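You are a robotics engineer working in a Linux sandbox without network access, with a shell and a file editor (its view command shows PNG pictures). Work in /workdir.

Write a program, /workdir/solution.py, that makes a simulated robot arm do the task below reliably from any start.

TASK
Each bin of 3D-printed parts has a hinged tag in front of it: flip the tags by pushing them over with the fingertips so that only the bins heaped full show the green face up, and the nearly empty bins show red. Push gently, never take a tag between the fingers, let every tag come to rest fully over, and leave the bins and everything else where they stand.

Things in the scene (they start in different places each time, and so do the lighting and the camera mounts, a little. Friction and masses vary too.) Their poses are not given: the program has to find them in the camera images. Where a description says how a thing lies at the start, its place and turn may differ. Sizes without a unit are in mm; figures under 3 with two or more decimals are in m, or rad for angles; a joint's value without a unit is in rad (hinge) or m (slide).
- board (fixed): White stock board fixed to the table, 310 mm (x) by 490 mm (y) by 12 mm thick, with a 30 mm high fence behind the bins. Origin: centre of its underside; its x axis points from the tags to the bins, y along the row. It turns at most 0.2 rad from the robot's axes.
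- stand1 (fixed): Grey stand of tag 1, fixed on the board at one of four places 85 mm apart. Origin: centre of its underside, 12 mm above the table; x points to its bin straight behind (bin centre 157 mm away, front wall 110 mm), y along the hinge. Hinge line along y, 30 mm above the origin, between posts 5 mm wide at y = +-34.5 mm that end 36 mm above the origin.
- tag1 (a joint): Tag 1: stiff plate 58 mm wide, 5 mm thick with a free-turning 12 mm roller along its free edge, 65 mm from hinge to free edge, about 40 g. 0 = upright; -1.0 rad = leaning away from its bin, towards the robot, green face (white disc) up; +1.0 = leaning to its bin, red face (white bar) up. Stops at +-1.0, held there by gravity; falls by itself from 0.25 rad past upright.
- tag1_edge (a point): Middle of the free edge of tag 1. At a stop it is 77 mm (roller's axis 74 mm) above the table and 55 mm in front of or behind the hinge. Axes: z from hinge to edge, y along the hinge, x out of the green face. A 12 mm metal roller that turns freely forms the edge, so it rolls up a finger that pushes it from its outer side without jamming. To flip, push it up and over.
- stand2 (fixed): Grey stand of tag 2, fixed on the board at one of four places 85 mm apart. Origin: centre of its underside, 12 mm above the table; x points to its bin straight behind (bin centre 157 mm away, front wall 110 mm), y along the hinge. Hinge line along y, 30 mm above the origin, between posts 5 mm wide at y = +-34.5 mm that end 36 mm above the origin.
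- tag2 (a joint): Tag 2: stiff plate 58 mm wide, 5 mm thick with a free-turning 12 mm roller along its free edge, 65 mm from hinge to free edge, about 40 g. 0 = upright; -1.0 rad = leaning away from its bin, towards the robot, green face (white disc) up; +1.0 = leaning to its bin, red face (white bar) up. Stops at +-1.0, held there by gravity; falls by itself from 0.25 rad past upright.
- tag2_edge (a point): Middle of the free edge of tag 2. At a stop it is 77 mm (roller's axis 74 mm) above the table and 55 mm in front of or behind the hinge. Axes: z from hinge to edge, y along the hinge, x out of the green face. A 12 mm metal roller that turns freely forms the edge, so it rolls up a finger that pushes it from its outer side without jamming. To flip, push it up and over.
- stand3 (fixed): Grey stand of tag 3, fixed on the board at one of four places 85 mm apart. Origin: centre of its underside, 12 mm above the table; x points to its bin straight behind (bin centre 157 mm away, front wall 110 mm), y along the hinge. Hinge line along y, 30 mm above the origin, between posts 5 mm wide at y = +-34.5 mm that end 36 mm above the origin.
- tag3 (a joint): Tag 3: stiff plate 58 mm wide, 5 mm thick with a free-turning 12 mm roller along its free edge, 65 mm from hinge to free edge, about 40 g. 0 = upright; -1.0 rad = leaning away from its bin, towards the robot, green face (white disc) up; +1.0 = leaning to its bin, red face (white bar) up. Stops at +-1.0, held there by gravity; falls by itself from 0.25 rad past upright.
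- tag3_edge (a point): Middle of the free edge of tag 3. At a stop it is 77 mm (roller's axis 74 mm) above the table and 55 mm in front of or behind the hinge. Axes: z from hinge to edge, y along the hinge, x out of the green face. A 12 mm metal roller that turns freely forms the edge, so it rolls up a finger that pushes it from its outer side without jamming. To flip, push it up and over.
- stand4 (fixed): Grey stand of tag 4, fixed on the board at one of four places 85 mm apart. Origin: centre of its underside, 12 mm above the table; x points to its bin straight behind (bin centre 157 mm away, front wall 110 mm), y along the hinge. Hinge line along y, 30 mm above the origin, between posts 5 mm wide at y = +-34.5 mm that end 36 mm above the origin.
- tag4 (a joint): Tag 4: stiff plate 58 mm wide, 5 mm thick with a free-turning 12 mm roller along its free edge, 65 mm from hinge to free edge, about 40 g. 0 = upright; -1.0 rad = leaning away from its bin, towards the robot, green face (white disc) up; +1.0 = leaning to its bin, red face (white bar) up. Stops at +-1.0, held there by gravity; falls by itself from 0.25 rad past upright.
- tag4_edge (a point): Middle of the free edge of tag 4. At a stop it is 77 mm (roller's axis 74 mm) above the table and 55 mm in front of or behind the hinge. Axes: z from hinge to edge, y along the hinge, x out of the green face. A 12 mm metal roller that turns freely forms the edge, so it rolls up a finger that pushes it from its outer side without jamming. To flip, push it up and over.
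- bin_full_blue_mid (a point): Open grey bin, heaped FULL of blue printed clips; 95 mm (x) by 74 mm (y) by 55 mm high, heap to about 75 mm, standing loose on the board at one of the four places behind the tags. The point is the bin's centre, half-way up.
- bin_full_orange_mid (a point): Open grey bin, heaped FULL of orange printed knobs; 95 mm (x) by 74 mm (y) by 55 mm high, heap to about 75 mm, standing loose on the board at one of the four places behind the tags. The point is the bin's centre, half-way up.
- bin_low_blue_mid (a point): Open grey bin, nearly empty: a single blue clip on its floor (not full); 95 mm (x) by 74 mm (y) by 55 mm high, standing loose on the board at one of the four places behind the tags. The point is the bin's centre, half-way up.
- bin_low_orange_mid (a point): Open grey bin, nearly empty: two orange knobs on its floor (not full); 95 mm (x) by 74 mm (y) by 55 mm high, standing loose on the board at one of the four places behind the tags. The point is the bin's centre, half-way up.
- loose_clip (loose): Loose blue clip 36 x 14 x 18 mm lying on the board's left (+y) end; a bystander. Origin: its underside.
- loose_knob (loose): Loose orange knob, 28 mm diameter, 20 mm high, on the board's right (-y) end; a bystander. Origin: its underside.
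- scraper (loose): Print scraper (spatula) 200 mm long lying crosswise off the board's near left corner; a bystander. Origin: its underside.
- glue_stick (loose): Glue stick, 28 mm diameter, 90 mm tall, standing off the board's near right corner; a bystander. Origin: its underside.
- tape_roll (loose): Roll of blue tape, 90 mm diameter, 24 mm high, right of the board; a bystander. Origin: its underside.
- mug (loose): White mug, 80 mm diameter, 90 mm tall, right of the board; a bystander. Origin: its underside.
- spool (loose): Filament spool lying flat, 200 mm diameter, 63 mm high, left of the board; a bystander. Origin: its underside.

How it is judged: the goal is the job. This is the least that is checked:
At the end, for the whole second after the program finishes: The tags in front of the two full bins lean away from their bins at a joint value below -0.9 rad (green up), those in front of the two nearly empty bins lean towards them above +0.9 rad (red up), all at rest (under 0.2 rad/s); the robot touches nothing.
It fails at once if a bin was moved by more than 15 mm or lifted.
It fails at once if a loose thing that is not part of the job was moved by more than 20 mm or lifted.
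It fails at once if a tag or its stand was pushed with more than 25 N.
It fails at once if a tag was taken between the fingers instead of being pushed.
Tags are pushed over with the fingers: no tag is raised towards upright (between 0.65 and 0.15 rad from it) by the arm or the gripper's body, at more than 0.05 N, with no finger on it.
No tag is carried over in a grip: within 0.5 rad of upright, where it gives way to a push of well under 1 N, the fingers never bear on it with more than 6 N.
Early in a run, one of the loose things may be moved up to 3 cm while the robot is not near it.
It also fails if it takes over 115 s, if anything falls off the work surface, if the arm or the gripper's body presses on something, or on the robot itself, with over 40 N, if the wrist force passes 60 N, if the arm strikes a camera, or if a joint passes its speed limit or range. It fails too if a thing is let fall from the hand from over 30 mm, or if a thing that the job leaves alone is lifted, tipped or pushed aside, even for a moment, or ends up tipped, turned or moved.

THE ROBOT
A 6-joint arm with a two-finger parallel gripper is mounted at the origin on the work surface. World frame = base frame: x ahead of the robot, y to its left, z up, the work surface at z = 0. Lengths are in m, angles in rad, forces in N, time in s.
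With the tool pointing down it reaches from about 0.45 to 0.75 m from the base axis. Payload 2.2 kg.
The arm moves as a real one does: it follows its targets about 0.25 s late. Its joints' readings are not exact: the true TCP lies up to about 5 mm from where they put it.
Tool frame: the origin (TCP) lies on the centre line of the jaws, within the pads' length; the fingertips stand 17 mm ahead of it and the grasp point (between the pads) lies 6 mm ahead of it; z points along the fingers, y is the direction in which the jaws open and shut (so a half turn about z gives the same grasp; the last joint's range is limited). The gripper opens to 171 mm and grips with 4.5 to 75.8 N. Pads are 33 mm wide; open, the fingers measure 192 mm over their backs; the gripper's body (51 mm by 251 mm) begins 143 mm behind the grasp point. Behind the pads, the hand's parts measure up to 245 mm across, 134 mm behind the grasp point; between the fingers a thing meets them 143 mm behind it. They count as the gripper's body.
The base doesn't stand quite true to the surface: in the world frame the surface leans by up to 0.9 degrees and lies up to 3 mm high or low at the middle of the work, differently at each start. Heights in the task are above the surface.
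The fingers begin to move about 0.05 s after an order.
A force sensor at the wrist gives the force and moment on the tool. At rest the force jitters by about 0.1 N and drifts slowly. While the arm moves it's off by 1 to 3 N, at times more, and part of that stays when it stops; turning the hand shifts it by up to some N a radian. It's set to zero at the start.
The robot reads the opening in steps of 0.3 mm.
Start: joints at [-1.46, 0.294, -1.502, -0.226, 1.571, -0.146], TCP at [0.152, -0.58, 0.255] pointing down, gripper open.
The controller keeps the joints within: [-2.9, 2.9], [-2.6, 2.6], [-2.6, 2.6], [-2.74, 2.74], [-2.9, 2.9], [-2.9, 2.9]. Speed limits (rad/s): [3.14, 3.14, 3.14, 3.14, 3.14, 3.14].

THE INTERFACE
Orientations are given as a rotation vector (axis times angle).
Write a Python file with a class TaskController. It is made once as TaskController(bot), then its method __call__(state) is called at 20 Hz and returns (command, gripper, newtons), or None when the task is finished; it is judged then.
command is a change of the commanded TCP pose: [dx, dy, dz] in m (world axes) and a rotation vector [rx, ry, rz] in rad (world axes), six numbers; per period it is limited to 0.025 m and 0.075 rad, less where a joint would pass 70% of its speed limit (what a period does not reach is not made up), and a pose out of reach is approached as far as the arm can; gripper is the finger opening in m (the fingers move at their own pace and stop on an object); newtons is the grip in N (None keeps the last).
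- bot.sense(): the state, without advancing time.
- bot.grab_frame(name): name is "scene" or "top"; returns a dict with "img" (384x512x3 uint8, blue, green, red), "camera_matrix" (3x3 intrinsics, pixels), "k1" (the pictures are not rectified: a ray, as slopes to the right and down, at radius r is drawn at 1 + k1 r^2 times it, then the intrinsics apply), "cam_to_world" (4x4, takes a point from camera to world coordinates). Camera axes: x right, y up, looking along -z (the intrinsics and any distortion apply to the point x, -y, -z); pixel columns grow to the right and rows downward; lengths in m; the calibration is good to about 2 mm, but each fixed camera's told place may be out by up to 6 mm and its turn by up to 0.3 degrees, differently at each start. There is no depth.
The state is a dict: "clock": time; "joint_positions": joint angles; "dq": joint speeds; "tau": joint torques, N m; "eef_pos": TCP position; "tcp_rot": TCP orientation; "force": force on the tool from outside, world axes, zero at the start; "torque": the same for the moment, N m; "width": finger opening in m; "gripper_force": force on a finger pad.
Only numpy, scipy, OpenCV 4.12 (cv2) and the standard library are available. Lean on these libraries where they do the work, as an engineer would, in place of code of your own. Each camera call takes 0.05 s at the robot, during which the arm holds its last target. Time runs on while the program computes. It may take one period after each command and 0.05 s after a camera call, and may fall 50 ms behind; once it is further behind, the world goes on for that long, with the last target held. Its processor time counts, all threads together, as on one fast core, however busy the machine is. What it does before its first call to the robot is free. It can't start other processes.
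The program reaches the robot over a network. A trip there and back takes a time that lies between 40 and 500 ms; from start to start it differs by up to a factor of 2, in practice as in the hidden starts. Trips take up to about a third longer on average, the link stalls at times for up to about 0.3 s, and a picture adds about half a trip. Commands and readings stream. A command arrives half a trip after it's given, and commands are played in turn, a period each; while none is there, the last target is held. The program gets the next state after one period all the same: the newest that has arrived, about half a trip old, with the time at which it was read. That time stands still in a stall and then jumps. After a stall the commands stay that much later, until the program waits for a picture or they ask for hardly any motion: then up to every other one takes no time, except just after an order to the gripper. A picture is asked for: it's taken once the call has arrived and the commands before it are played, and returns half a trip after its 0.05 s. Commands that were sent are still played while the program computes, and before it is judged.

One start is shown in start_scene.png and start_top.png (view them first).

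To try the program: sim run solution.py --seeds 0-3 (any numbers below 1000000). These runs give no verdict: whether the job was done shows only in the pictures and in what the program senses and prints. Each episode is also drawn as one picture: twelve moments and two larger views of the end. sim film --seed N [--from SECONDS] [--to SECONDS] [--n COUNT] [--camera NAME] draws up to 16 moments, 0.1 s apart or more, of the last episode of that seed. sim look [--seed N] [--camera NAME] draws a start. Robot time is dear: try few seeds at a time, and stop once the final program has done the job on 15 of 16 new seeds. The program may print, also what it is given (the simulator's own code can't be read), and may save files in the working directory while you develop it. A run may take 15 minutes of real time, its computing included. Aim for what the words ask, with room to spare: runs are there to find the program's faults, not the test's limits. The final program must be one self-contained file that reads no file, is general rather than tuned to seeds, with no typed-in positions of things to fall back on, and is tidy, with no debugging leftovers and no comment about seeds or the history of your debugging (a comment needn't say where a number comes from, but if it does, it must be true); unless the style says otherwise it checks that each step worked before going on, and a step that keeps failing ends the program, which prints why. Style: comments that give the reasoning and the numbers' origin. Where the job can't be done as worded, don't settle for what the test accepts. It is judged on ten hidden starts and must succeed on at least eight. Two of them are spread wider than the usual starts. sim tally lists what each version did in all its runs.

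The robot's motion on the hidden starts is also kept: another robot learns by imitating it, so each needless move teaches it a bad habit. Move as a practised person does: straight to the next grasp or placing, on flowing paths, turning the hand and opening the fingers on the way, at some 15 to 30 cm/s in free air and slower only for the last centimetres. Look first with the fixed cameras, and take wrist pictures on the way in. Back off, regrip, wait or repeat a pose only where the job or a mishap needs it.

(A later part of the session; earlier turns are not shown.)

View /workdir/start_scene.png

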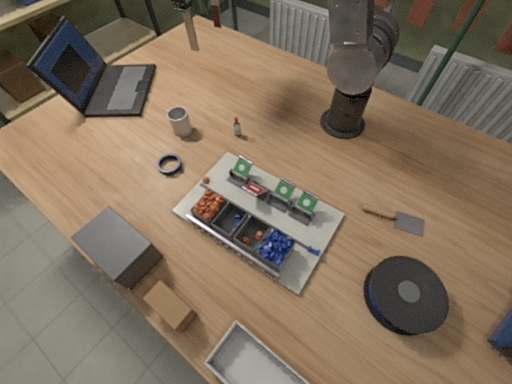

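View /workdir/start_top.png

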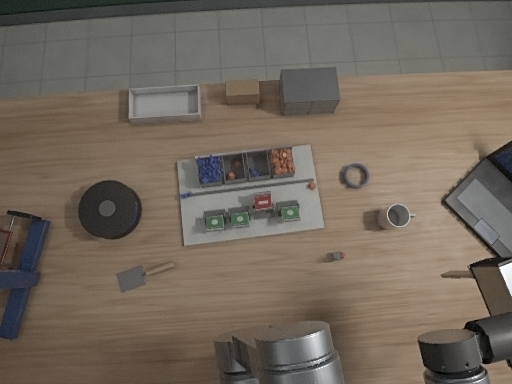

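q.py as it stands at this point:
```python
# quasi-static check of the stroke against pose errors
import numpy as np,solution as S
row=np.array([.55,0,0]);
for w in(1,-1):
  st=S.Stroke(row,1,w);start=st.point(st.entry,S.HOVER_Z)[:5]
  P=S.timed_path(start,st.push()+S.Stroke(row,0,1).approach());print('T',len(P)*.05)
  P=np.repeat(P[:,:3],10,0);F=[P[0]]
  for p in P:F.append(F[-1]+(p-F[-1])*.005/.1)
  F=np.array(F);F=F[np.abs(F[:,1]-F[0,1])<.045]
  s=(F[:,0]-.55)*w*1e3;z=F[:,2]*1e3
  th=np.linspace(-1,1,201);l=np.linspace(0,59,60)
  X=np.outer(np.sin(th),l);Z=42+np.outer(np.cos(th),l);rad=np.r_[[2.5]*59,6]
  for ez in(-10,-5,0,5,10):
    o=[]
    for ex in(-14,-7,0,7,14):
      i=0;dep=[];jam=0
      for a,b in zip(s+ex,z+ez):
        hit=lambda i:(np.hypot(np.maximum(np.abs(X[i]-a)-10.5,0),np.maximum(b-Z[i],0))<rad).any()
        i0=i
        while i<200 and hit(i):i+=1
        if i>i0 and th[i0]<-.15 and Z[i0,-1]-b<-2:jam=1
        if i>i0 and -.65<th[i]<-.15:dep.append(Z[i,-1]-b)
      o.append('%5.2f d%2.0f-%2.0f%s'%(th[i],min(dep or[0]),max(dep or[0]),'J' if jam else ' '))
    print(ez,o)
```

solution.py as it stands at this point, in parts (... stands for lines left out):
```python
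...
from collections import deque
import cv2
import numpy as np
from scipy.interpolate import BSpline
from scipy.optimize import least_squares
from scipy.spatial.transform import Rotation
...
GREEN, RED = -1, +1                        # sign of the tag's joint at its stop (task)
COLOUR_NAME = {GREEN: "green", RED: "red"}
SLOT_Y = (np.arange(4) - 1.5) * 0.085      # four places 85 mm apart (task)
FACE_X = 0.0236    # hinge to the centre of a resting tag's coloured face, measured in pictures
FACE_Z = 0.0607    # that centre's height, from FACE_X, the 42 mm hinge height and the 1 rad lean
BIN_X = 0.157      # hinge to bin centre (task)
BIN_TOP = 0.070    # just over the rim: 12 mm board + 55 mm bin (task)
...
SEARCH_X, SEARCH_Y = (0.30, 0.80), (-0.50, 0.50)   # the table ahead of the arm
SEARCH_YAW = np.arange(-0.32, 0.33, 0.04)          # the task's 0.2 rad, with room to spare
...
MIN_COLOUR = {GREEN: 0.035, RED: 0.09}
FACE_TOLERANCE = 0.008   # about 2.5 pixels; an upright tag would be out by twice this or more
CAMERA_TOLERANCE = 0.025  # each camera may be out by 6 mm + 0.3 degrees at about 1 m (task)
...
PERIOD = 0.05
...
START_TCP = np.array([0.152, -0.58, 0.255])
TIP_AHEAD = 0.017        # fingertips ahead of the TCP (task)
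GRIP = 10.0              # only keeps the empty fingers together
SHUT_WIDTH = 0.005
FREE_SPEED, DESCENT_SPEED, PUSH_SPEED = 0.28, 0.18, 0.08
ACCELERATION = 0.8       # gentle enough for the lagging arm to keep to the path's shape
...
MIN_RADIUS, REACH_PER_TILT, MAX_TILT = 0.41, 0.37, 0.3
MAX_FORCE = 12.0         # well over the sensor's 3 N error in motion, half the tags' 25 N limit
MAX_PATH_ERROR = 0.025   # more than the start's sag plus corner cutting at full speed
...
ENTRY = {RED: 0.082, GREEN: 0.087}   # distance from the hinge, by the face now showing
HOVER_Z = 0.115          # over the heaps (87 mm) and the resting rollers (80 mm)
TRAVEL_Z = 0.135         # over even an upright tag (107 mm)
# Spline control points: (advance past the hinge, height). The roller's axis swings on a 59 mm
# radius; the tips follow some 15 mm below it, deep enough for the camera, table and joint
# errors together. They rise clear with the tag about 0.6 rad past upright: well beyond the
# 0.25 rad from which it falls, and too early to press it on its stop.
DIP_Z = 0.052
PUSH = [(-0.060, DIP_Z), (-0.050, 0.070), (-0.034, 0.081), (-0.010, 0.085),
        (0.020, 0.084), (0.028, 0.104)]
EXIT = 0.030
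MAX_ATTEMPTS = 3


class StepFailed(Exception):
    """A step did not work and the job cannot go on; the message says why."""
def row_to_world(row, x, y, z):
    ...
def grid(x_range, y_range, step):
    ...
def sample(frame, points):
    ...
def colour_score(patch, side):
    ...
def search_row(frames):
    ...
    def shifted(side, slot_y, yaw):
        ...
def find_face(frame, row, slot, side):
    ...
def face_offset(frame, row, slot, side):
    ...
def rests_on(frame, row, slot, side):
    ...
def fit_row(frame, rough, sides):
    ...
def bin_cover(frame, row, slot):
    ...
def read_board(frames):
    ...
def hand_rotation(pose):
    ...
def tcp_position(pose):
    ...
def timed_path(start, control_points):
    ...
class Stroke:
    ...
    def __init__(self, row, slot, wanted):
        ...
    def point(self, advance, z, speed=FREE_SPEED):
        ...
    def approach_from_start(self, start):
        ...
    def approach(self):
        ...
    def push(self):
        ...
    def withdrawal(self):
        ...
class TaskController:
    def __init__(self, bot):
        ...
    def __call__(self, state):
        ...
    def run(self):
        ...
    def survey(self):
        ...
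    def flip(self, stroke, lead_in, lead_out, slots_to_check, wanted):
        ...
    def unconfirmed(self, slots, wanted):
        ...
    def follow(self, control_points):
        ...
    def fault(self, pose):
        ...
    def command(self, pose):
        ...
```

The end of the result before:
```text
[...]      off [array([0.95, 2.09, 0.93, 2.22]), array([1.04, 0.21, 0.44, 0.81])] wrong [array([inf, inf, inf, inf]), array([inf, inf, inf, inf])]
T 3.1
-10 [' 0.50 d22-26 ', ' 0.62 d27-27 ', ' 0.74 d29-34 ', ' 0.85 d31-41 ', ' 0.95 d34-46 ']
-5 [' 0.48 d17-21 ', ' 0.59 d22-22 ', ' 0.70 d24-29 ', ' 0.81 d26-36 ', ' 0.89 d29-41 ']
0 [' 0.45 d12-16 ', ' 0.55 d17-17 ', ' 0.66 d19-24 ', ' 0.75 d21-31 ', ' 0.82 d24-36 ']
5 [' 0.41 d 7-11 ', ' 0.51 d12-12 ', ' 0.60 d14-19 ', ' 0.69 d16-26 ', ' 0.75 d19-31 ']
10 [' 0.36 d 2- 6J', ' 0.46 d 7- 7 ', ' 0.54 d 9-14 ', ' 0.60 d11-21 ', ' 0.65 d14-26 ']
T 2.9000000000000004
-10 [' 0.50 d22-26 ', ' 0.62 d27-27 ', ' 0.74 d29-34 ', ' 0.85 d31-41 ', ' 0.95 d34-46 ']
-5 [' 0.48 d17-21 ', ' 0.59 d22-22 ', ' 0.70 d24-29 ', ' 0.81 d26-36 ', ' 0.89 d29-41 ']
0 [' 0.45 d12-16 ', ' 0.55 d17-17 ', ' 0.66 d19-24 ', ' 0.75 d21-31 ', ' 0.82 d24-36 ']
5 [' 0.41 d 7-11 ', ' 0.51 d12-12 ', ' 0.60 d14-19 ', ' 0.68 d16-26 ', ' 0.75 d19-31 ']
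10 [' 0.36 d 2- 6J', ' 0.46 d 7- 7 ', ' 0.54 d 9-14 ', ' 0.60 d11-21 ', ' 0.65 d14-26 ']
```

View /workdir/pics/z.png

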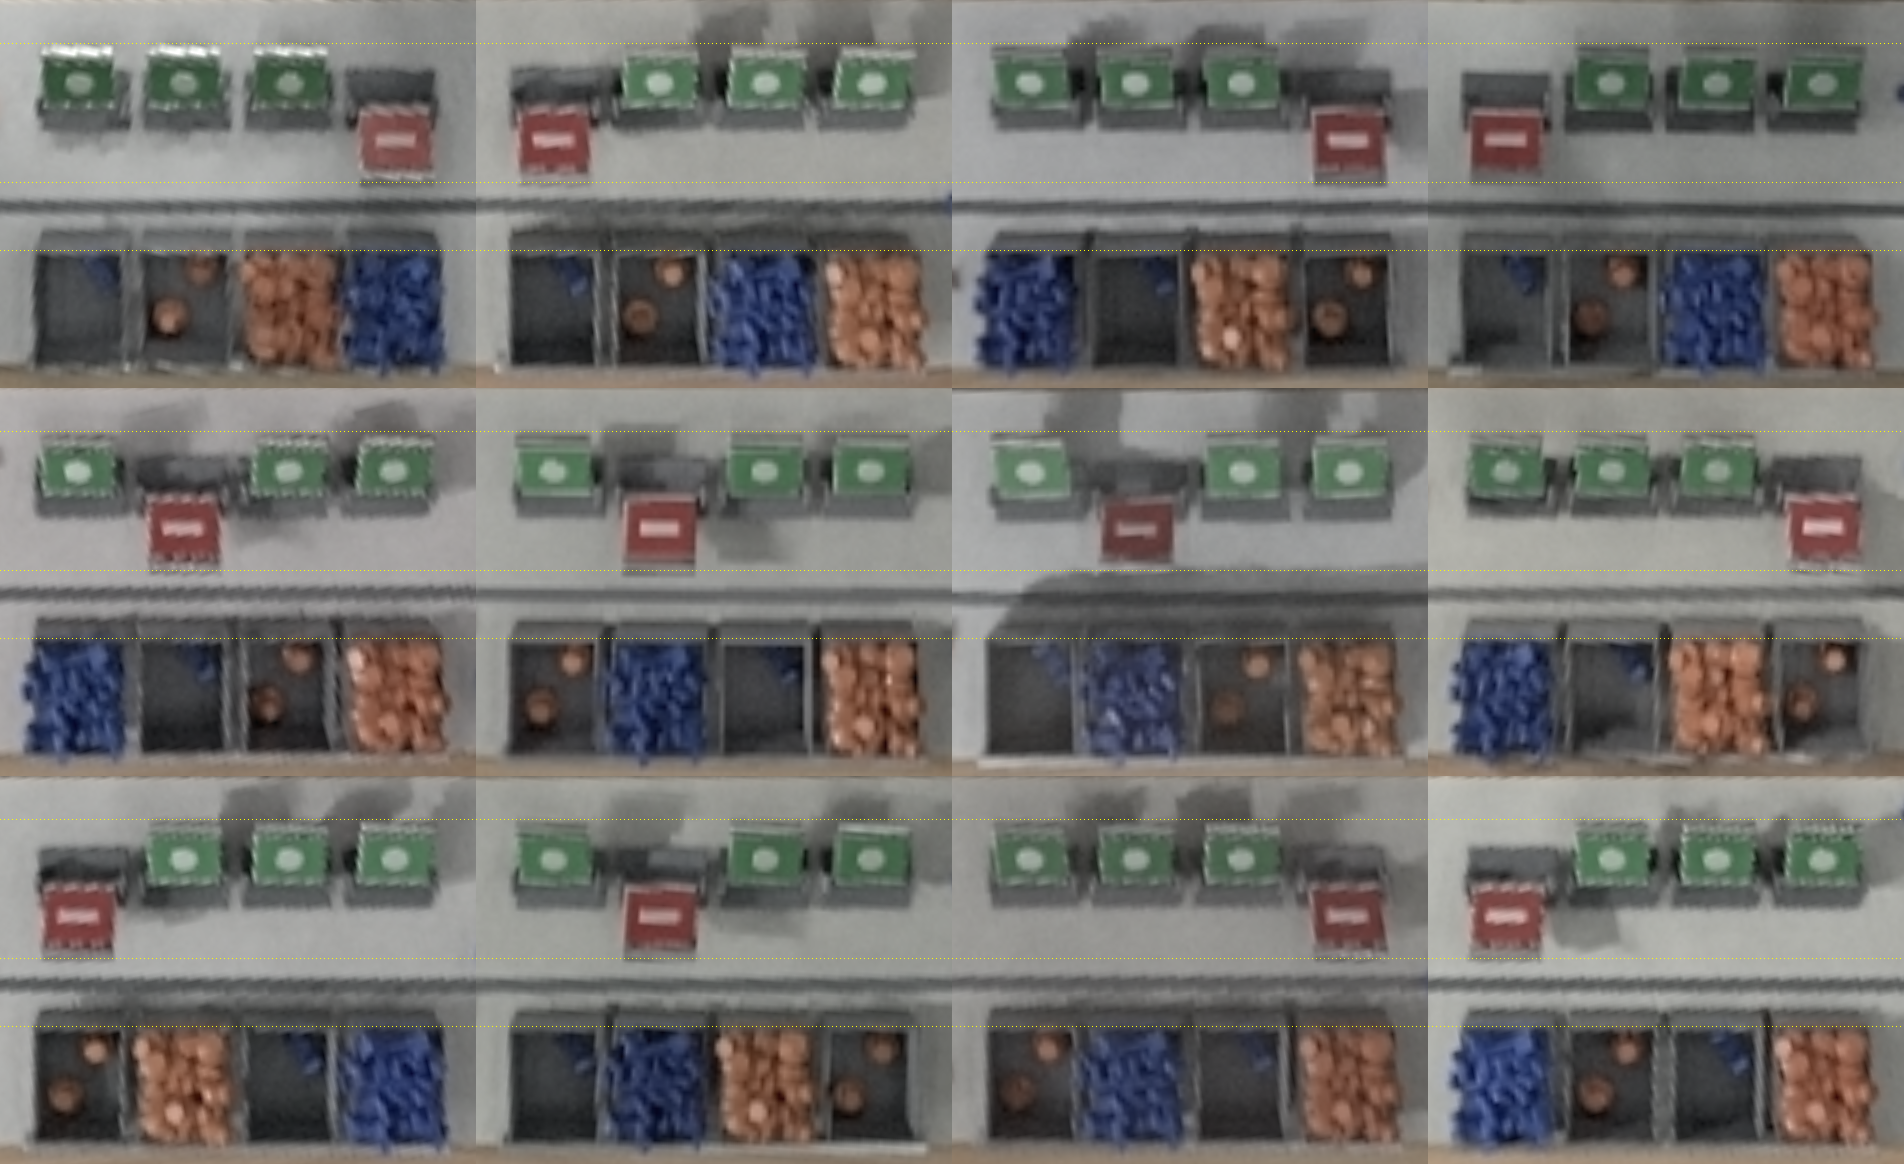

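```bash
cd /workdir; python3 - <<'E'
s=open('solution.py').read()
s=s.replace("""DIP_Z = 0.052
PUSH = [(-0.060, DIP_Z), (-0.050, 0.070), (-0.034, 0.081), (-0.010, 0.085),
        (0.020, 0.084), (0.028, 0.104)]""","""DIP_Z = 0.054
PUSH = [(-0.061, DIP_Z), (-0.051, 0.075), (-0.035, 0.084), (-0.010, 0.087),
        (0.020, 0.085), (0.028, 0.104)]""")
open('solution.py','w').write(s)
E
python3 q.py | head -6
cat > dbg_tail.py <<'E'

import pickle,time
_T=TaskController
class _Bot:
    def __init__(s,b): s.b=b; s.fr=[]
    def grab_frame(s,n):
        f=s.b.grab_frame(n); s.fr.append((n,f,s.b.sense())); return f
class TaskController(_T):
    def __init__(s,bot):
        super().__init__(_Bot(bot)); s.log=[]; s.tail=None
    def unconfirmed(s,slots,wanted):
        n=len(s.bot.fr); r=super().unconfirmed(slots,wanted)
        print('t=%.1f'%s.bot.fr[-1][2]['clock'],list(map(int,slots)),'pics',len(s.bot.fr)-n,'off',[round(face_offset(s.bot.fr[n][1],s.rows['scene'],k,wanted[k])*1e3,1) for k in slots],'tilt %.2f'%s.pose[4])
        return r
    def __call__(s,st):
        r=super().__call__(st)
        s.log.append((st,None if s.pose is None else tcp_position(s.pose)))
        if r is None:
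            print(s.rows)
            P=np.array([p for _,p in s.log]);Q=np.array([a['eef_pos'] for a,_ in s.log])
            print('start',Q[0].round(4),'end err',((Q[-1]-P[-1])*1e3).round(1),'maxF %.1f'%max(np.linalg.norm(a['force']) for a,_ in s.log),'q3 %.2f'%min(a['joint_positions'][2] for a,_ in s.log),'patherr %.1f'%(1e3*np.linalg.norm(Q[:,None]-P,axis=2).min(1)[30:].max()))
            pickle.dump((s.log,s.bot.fr,s.rows),open('/workdir/data/r%d.pkl'%time.time_ns(),'wb'))
        return r
E
cat solution.py dbg_tail.py > dbg.py; sim run dbg.py --seeds 0-1 --film
```

```text
T 3.1
-10 [' 0.50 d18-24 ', ' 0.62 d22-25 ', ' 0.73 d26-29 ', ' 0.85 d27-37 ', ' 0.94 d30-43 ']
-5 [' 0.47 d13-19 ', ' 0.59 d17-20 ', ' 0.70 d21-24 ', ' 0.80 d22-32 ', ' 0.88 d25-38 ']
0 [' 0.44 d 8-14 ', ' 0.55 d12-15 ', ' 0.65 d16-19 ', ' 0.74 d17-27 ', ' 0.81 d20-33 ']
5 [' 0.40 d 3- 9J', ' 0.51 d 7-10 ', ' 0.59 d11-14 ', ' 0.67 d12-22 ', ' 0.72 d15-28 ']
10 ['-1.00 d 0- 0 ', ' 0.44 d 2- 5 ', ' 0.52 d 6- 9 ', ' 0.58 d 7-17 ', ' 0.61 d10-23 ']
seed 0: ran (9.29 s, 0.05 s of it while the program computed)
  peaks (forces smoothed over 0.04 s; joint_speed as a share of its limit): {'wrist_N': 1.34, 'joint_speed': 0.25}
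  printed:
    t=7.8 [0, 1, 2, 3] pics 1 off [np.float64(0.7), np.float64(2.6), np.float64(0.3), np.float64(0.4)] tilt 0.00
    Done: from right to left the tags show red, red, green, green
    {'top': array([ 0.55907126,  0.04211877, -0.17603178]), 'scene': array([ 0.54587923,  0.03932813, -0.17031809])}
    start [ 0.1517 -0.5744  0.2446] end err [103.2 -18.5 -61.1] maxF 3.3 q3 -2.32 patherr 7.7
seed 1: ran (17.35 s, 0.05 s of it while the program computed)
  peaks (forces smoothed over 0.04 s; joint_speed as a share of its limit): {'wrist_N': 1.45, 'joint_speed': 0.24}
  printed:
    t=8.4 [3] pics 1 off [np.float64(2.0)] tilt 0.00
    t=12.2 [1] pics 1 off [np.float64(3.7)] tilt 0.00
    t=15.8 [0, 1, 2, 3] pics 1 off [np.float64(2.6), np.float64(3.3), np.float64(1.4), np.float64(2.5)] tilt 0.00
    Done: from right to left the tags show red, red, green, green
    {'top': array([0.52201286, 0.01716129, 0.16018105]), 'scene': array([0.53062401, 0.01079693, 0.16950304])}
    start [ 0.152  -0.5782  0.2496] end err [100.7  17.2 -54.4] maxF 2.9 q3 -2.35 patherr 6.7
seed 0 drawn, picture: /workdir/pics/film_15_0.png
seed 1 drawn, picture: /workdir/pics/film_15_1.png
2 run
```

View /workdir/pics/film_15_1.png

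```bash
cd /workdir; sim film --seed 1 --from 4.6 --to 8.4 --n 16; cat > tr.py <<'E'
import pickle,glob,cv2,numpy as np,sys
np.set_printoptions(precision=1,suppress=True,linewidth=170)
log,fr,rows=pickle.load(open(sorted(glob.glob('data/r*.pkl'))[int(sys.argv[1])],'rb'))
row=np.mean(list(rows.values()),0);c,s=np.cos(row[2]),np.sin(row[2]);R=np.array([[c,s,0],[-s,c,0],[0,0,1]])
f=lambda p:(np.array(p)-[row[0],row[1],.017])@R.T*1e3
P=f([p for _,p in log]);Q=f([a['eef_pos'] for a,_ in log])
im=np.full((600,1100,3),255,np.uint8);g=lambda p:(int(550+p[0]*4),int(800-p[2]*4)-50)
for A,col in((P,(255,0,0)),(Q,(0,0,255))):
    for a in A: cv2.circle(im,g(a),2,col,-1)
for sx in(-1,1):cv2.circle(im,g([sx*49.6,0,74]),24,(0,0,0));cv2.line(im,g([0,0,42]),g([sx*49.6,0,74]),(0,0,0))
cv2.line(im,g([110,0,67]),g([110,0,12]),(0,0,0))
cv2.imwrite('pics/z.png',im)
for (a,_),p,q in list(zip(log,P,Q))[::4]:print(round(a['clock'],2),p,q,a['force'])
for n,_,st in fr:print(n,st['clock'],st['eef_pos']*1e3)
E
python3 tr.py -1
```

View /workdir/pics/z.png

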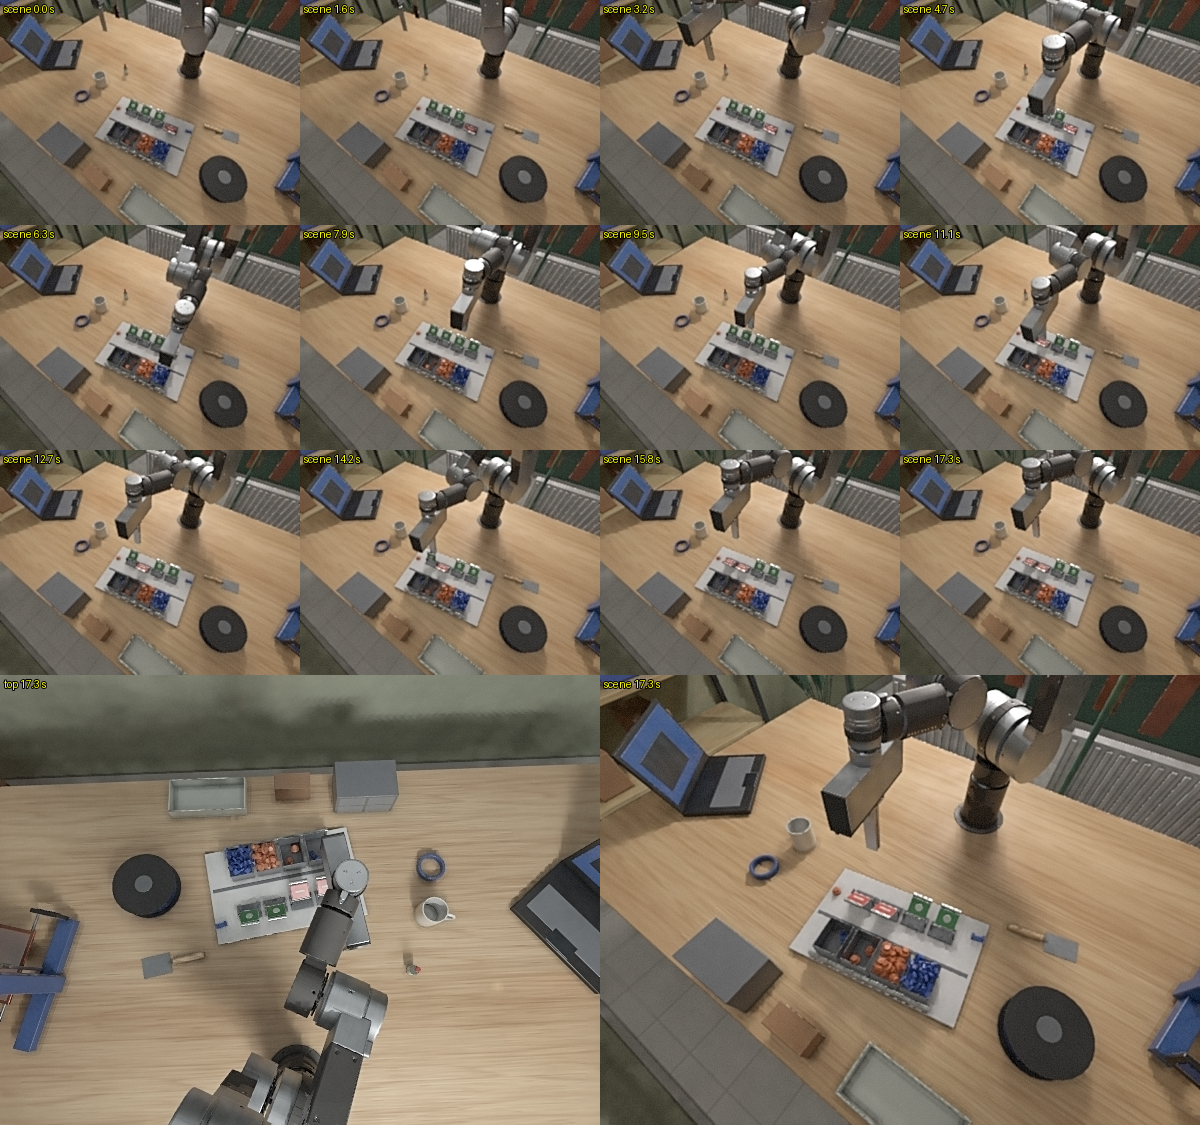

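```text
picture: /workdir/pics/part_0_1.png
0.0 [-462.8 -522.5  237.8] [-466.4 -522.7  232.6] [0. 0. 0.]
1.23 [-444.3 -512.7  236.9] [-466.4 -522.7  232.6] [-0.2  0.  -0.1]
1.46 [-400.2 -488.7  234.6] [-466.4 -522.7  232.6] [0.1 0.2 0.1]
1.68 [-352. -461.  232.] [-464.1 -522.2  234. ] [-1.2  0.1 -0.2]
1.87 [-304.7 -431.9  229.2] [-451.  -516.4  236.6] [-1.4 -0.3  2.4]
2.08 [-258.4 -401.2  226.3] [-415.8 -498.3  235.8] [ 0.6  0.  -0. ]
2.25 [-213.3 -368.8  223.2] [-376.8 -476.9  234.1] [ 1.6  0.5 -0.8]
2.48 [-169.8 -334.3  219.9] [-324.1 -445.7  231.4] [ 0.1 -0.3 -0.5]
2.62 [-128.3 -297.5  216.3] [-289.8 -423.8  229.4] [0.1 0.6 1.3]
2.88 [ -89.4 -258.   212.5] [-233.8 -385.4  225.8] [-0.4  1.  -0.4]
3.08 [ -53.9 -215.4  208.4] [-189.9 -352.   222.6] [-0.2 -0.9 -1. ]
3.27 [ -22.9 -169.4  204. ] [-147.4 -316.5  220.3] [ 0.9  0.4 -1. ]
3.48 [   1.9 -119.9  199.1] [-107.8 -277.6  215.6] [ 0.4  0.1 -0.3]
3.67 [ 19.9 -67.6 193.9] [ -70.9 -236.4  211.5] [-0.6 -0.1 -1.3]
3.88 [ 36.6 -15.1 187.2] [ -39.  -193.7  207.2] [-0.7  0.1 -1.5]
4.06 [ 53.   36.4 178.1] [ -14.  -151.7  203.2] [1.  0.6 0.2]
4.27 [ 68.7  85.8 164.7] [  9.5 -99.8 198.9] [ 1.5 -0.7  0.5]
4.47 [ 80.4 122.6 142.9] [ 27.1 -47.6 192.5] [ 0.1  0.3 -0.3]
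4.67 [ 82.  127.5 114.2] [ 44.5   6.4 184.4] [ 0.6 -1.7 -0.5]
4.87 [ 82.  127.5  77.8] [ 59.9  54.7 173.9] [0.3 0.6 0.2]
5.08 [ 77.7 127.5  56. ] [ 74.  100.3 155.7] [-0.8  1.5  0.2]
5.28 [ 62.7 127.5  56.4] [ 81.6 121.2 132.7] [ 0.7 -0.   0.7]
5.47 [ 53.5 127.5  69.1] [ 82.6 126.7  98.7] [-0.2  0.1 -0.3]
5.67 [ 42.1 127.5  80. ] [ 80.4 127.8  71.2] [ 0.6 -0.4 -0.9]
5.86 [ 27.1 127.5  84.8] [ 70.7 128.4  59. ] [ 0.4 -0.  -0.6]
6.08 [ 11.2 127.5  86.3] [ 60.4 127.9  65.9] [ 0.9 -0.1  0.8]
6.28 [ -4.6 127.5  86. ] [ 50.  127.4  75.9] [0.2 0.5 0.5]
6.46 [-20.9 127.5  90. ] [ 37.7 127.1  82.1] [ 0.3  0.3 -0.2]
6.67 [-28.6 127.5 114.7] [ 21.  127.   85.6] [-0.4 -0.4  0.2]
6.84 [-33.  117.4 128.3] [  8.  127.   86.5] [-0.2  0.7 -1.2]
7.06 [-47.6  74.8 134.3] [ -9.7 127.   87.5] [-0.1 -0.2 -1.2]
7.26 [-65.3  22.2 134.7] [-21.8 127.  100.9] [-0.7 -0.7 -0.8]
7.45 [-81.4 -25.7 128.8] [-27.7 124.2 118.5] [-0.1  1.1  0.4]
7.66 [-87.  -42.4 116. ] [-36.8  99.5 130.8] [-1.2 -0.2  0.9]
8.54 [-87.  -42.5 106.1] [-85.6 -40.7 117.2] [-0.3  0.2 -0.3]
8.74 [-87.  -42.5  74.8] [-86.2 -42.2 116.1] [-0.1 -0.1 -0. ]
8.93 [-80.5 -42.5  55.3] [-86.4 -42.7 115.7] [-0.6  0.2  0.1]
9.14 [-64.8 -42.5  55.7] [-85.7 -43.2 110.5] [-0.3  0.3  1.4]
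9.31 [-54.5 -42.5  67.3] [-85.5 -43.4  93.7] [0.3 0.3 0.1]
9.53 [-43.9 -42.5  79. ] [-83.9 -43.2  66.4] [-0.8  0.2 -0.5]
9.73 [-29.  -42.5  84.5] [-73.6 -42.9  57. ] [-0.  -0.1 -0.7]
9.93 [-13.2 -42.5  86.3] [-60.3 -43.2  62.8] [ 0.3 -0.1 -0.4]
10.09 [  2.8 -42.5  86.1] [-52.  -43.1  71.1] [ 0.4 -0.2 -0. ]
10.3 [ 19.1 -42.5  88.6] [-38.3 -43.2  81.1] [ 1.1 -0.9  0.6]
10.54 [ 28.3 -42.5 112.1] [-21.  -42.9  85. ] [-0.6 -0.6 -0.7]
10.74 [ 23.2 -47.1 128. ] [ -5.4 -42.9  86. ] [-0.1  0.1 -0.2]
10.93 [-10.4 -71.8 134.6] [  9.3 -42.7  86.7] [0.1 0.2 0.1]
11.13 [ -55.4 -104.6  133.6] [ 21.2 -42.4  97.3] [ 0.1  0.3 -0.8]
11.34 [ -84.2 -125.5  122.8] [ 24.8 -44.3 117.1] [0.7 2.3 0.4]
11.53 [ -87.  -127.5  113.9] [  7.9 -59.7 130.2] [ 0.6 -0.5  0.4]
12.34 [ -87.  -127.5   91.1] [ -84.8 -127.   117.2] [ 0.2 -0.4 -0.1]
12.59 [ -86.2 -127.5   62.9] [ -86.1 -127.6  115.9] [0.  0.5 0.4]
12.8 [ -73.2 -127.5   54. ] [ -85.9 -128.2  114.6] [-0.1 -0.   1.1]
12.97 [ -59.  -127.5   59.9] [ -85.6 -128.5  101.5] [ 0.5 -0.   1.5]
13.18 [ -50.6 -127.5   73.1] [ -85.8 -128.3   74.6] [-0.4  0.6  0.2]
13.36 [ -37.7 -127.5   82. ] [ -80.8 -127.4   59.1] [-0.4  0.1 -1. ]
13.59 [ -22.4 -127.5   85.5] [ -64.5 -128.4   59.9] [-0.6 -1.2 -0.8]
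13.79 [  -6.7 -127.5   86.4] [ -54.2 -128.1   68.9] [ 0.2 -0.4 -0.1]
13.99 [   9.1 -127.5   85.9] [ -44.8 -128.1   77.4] [ 0.  -0.2 -0.2]
14.18 [  24.  -127.5   94.5] [ -31.8 -128.2   83.5] [ 1.1 -0.7  1.2]
14.38 [  29.  -127.5  119.6] [ -17.2 -128.    85.5] [-0.6 -0.3  0.7]
14.57 [  10.9 -127.5  136.5] [  -3.  -127.9   86. ] [-0.7  0.4 -0.4]
14.78 [ -35.6 -127.5  158. ] [  13.1 -127.6   88.1] [ 0.5 -0.5 -0.8]
14.99 [ -71.7 -127.5  172. ] [  24.1 -127.5  103.9] [ 0.4 -0.1  0.6]
15.17 [ -80.  -127.5  175. ] [  22.2 -127.1  120.6] [ 0.7  0.2 -1.2]
top 0.4083 [ 152.1 -578.2  249.6]
scene 1.025 [ 152.  -578.2  249.6]
scene 8.425 [448.8 -37.6 135.9]
scene 12.175 [ 465.7 -122.9  136.2]
scene 15.8417 [ 476.2 -124.2  192.1]
```

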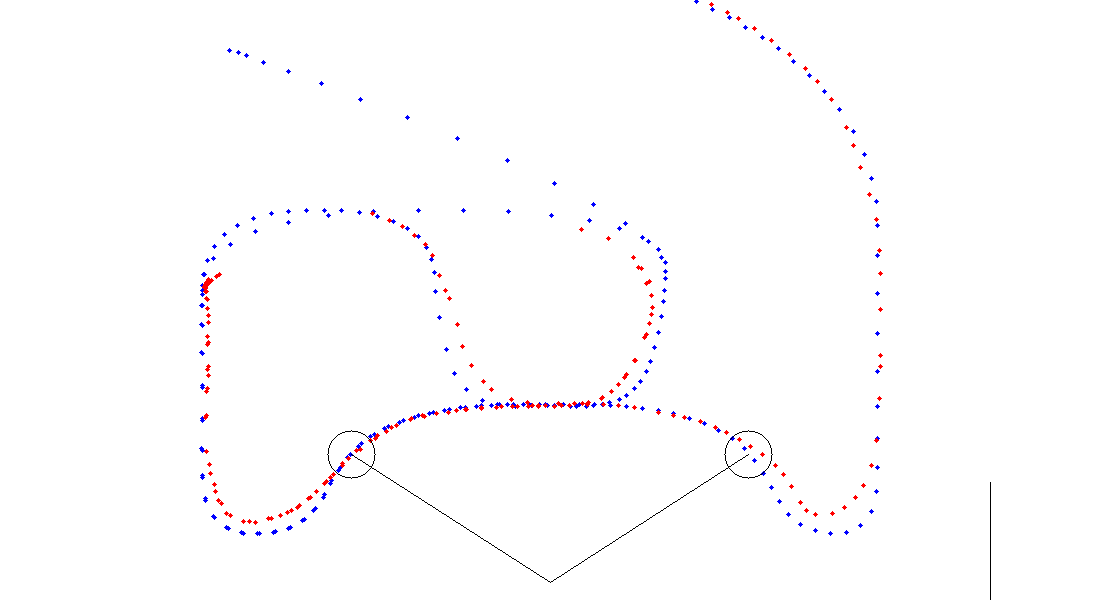

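View /workdir/pics/part_0_1.png

```bash
cd /workdir; python3 - <<'E'
import cv2,numpy as np,pickle,glob,solution as S
im=cv2.imread('pics/film_15_1.png');print(im[881:897:2,292:308:4].reshape(-1,12))
for f in sorted(glob.glob('data/c*.pkl')):
    d=pickle.load(open(f,'rb'));fr={n:d[n] for n in('top','scene')}
    rows,sides,w=S.read_board(fr);o=[]
    for n in fr:
      for k in range(4):
        for side in(sides[k],-sides[k]):
          x,y=S.grid(side*S.FACE_X+np.array([-.046,.046]),S.SLOT_Y[k]+np.array([-.046,.046]),.002)
          sc=cv2.GaussianBlur(S.colour_score(S.sample(fr[n],S.row_to_world(rows[n],x,y,S.FACE_Z)),side),(0,0),1)
          o.append('%s%.2f'%('GXR'[side+1] if side==sides[k] else '/',np.percentile(sc,95)-max(np.percentile(sc,40),0)))
    print(' '.join(o))
E
for s in $(seq 100 123); do sim look --seed $s --camera scene; done | tail -2; ls pics
```

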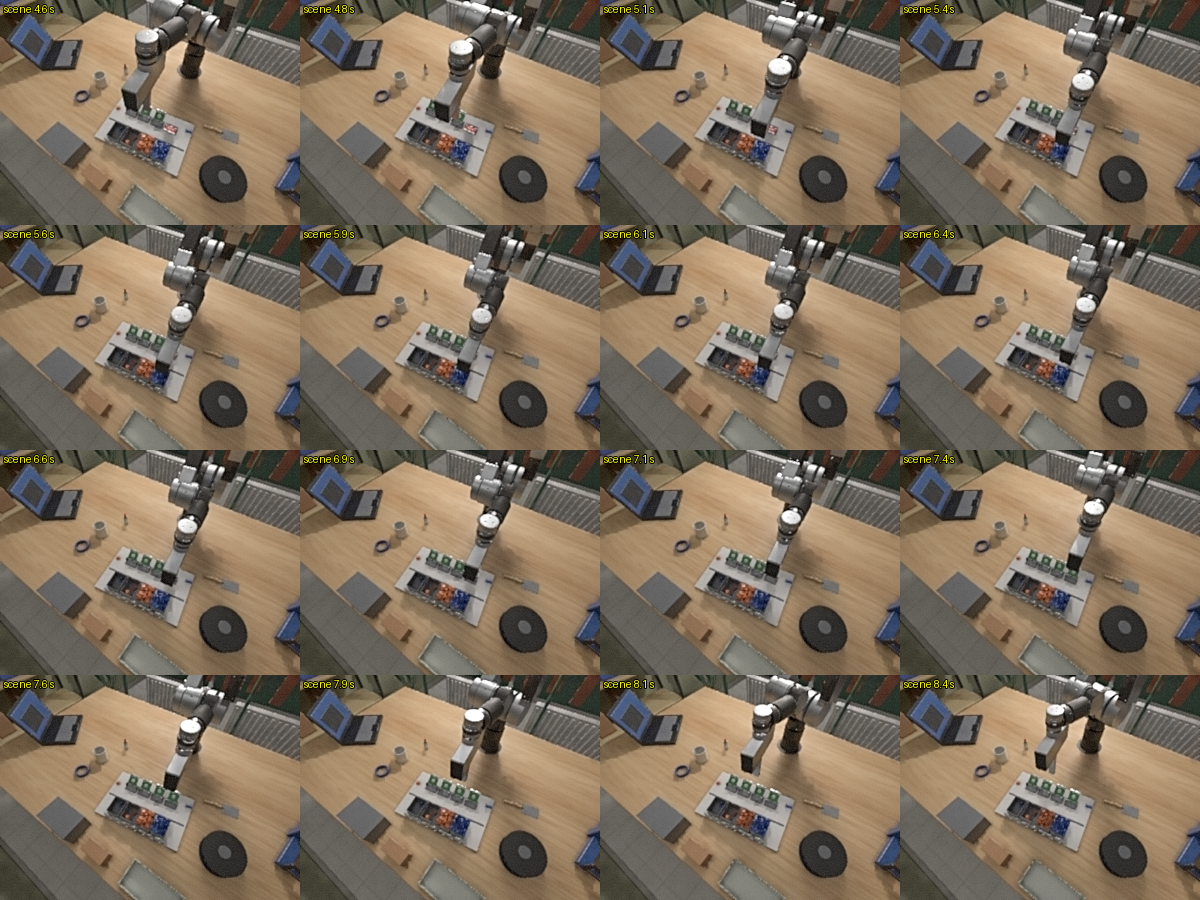

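```text
[[ 95  97  96 142 144 144 177 179 182 255 255 255]
 [255 255 255 255 255 255  95  98 116 138 140 165]
 [100 103 124 154 157 186 180 182 216 180 182 219]
 [178 180 214 174 176 215 175 177 213 176 179 215]
 [174 176 213 169 172 205 172 176 201 174 178 206]
 [177 179 213 209 214 238 210 214 233 194 198 225]
 [181 184 215 170 174 204 175 178 207 178 181 214]
 [158 161 191 173 176 215 177 180 215 185 187 219]]
G0.23 /-0.02 G0.23 /-0.02 G0.23 /-0.02 R0.32 /0.01 G0.27 /0.01 G0.27 /0.01 G0.28 /0.01 R0.30 /-0.02
R0.43 /0.01 G0.20 /-0.04 G0.21 /-0.03 G0.21 /-0.04 R0.27 /-0.01 G0.22 /-0.03 G0.24 /-0.02 G0.25 /-0.02
G0.19 /-0.01 G0.20 /-0.01 G0.21 /-0.00 R0.40 /-0.00 G0.20 /-0.02 G0.21 /-0.01 G0.24 /-0.00 R0.31 /-0.03
R0.43 /0.02 G0.22 /-0.04 G0.22 /-0.04 G0.21 /-0.04 R0.27 /-0.02 G0.27 /-0.01 G0.25 /-0.01 G0.25 /-0.01
G0.20 /0.01 R0.40 /-0.01 G0.20 /0.01 G0.20 /0.01 G0.19 /0.04 R0.30 /-0.05 G0.22 /0.03 G0.23 /0.04
G0.22 /-0.02 R0.40 /0.01 G0.23 /-0.02 G0.22 /-0.02 G0.29 /0.02 R0.28 /-0.02 G0.32 /0.02 G0.32 /0.01
G0.17 /-0.01 R0.32 /0.01 G0.19 /-0.01 G0.19 /-0.01 G0.07 /0.01 R0.23 /-0.03 G0.15 /0.01 G0.19 /0.00
G0.21 /-0.05 G0.22 /-0.06 G0.22 /-0.05 R0.40 /0.00 G0.28 /-0.00 G0.28 /0.00 G0.28 /0.00 R0.36 /-0.03
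R0.44 /0.01 G0.21 /-0.02 G0.21 /-0.02 G0.21 /-0.02 R0.26 /-0.02 G0.23 /-0.06 G0.26 /-0.05 G0.27 /-0.05
G0.22 /-0.05 R0.41 /0.02 G0.23 /-0.05 G0.23 /-0.05 G0.23 /-0.04 R0.20 /-0.01 G0.27 /-0.04 G0.27 /-0.04
G0.18 /-0.00 G0.19 /-0.01 G0.18 /0.00 R0.33 /-0.01 G0.16 /0.00 G0.18 /0.01 G0.20 /0.02 R0.31 /-0.03
R0.36 /0.01 G0.21 /-0.04 G0.21 /-0.04 G0.22 /-0.04 R0.25 /-0.03 G0.25 /0.02 G0.27 /0.02 G0.28 /0.02
picture: /workdir/pics/look_24.png
picture: /workdir/pics/look_25.png
all_scene.png
all_top.png
film_13_5.png
film_15_0.png
film_15_1.png
look_1.png
look_10.png
look_11.png
look_12.png
look_13.png
look_14.png
look_15.png
look_16.png
look_17.png
look_18.png
look_19.png
look_2.png
look_20.png
look_21.png
look_22.png
look_23.png
look_24.png
look_25.png
look_3.png
look_4.png
look_5.png
look_6.png
look_7.png
look_8.png
look_9.png
o.png
o2.png
part_0_1.png
z.png
```

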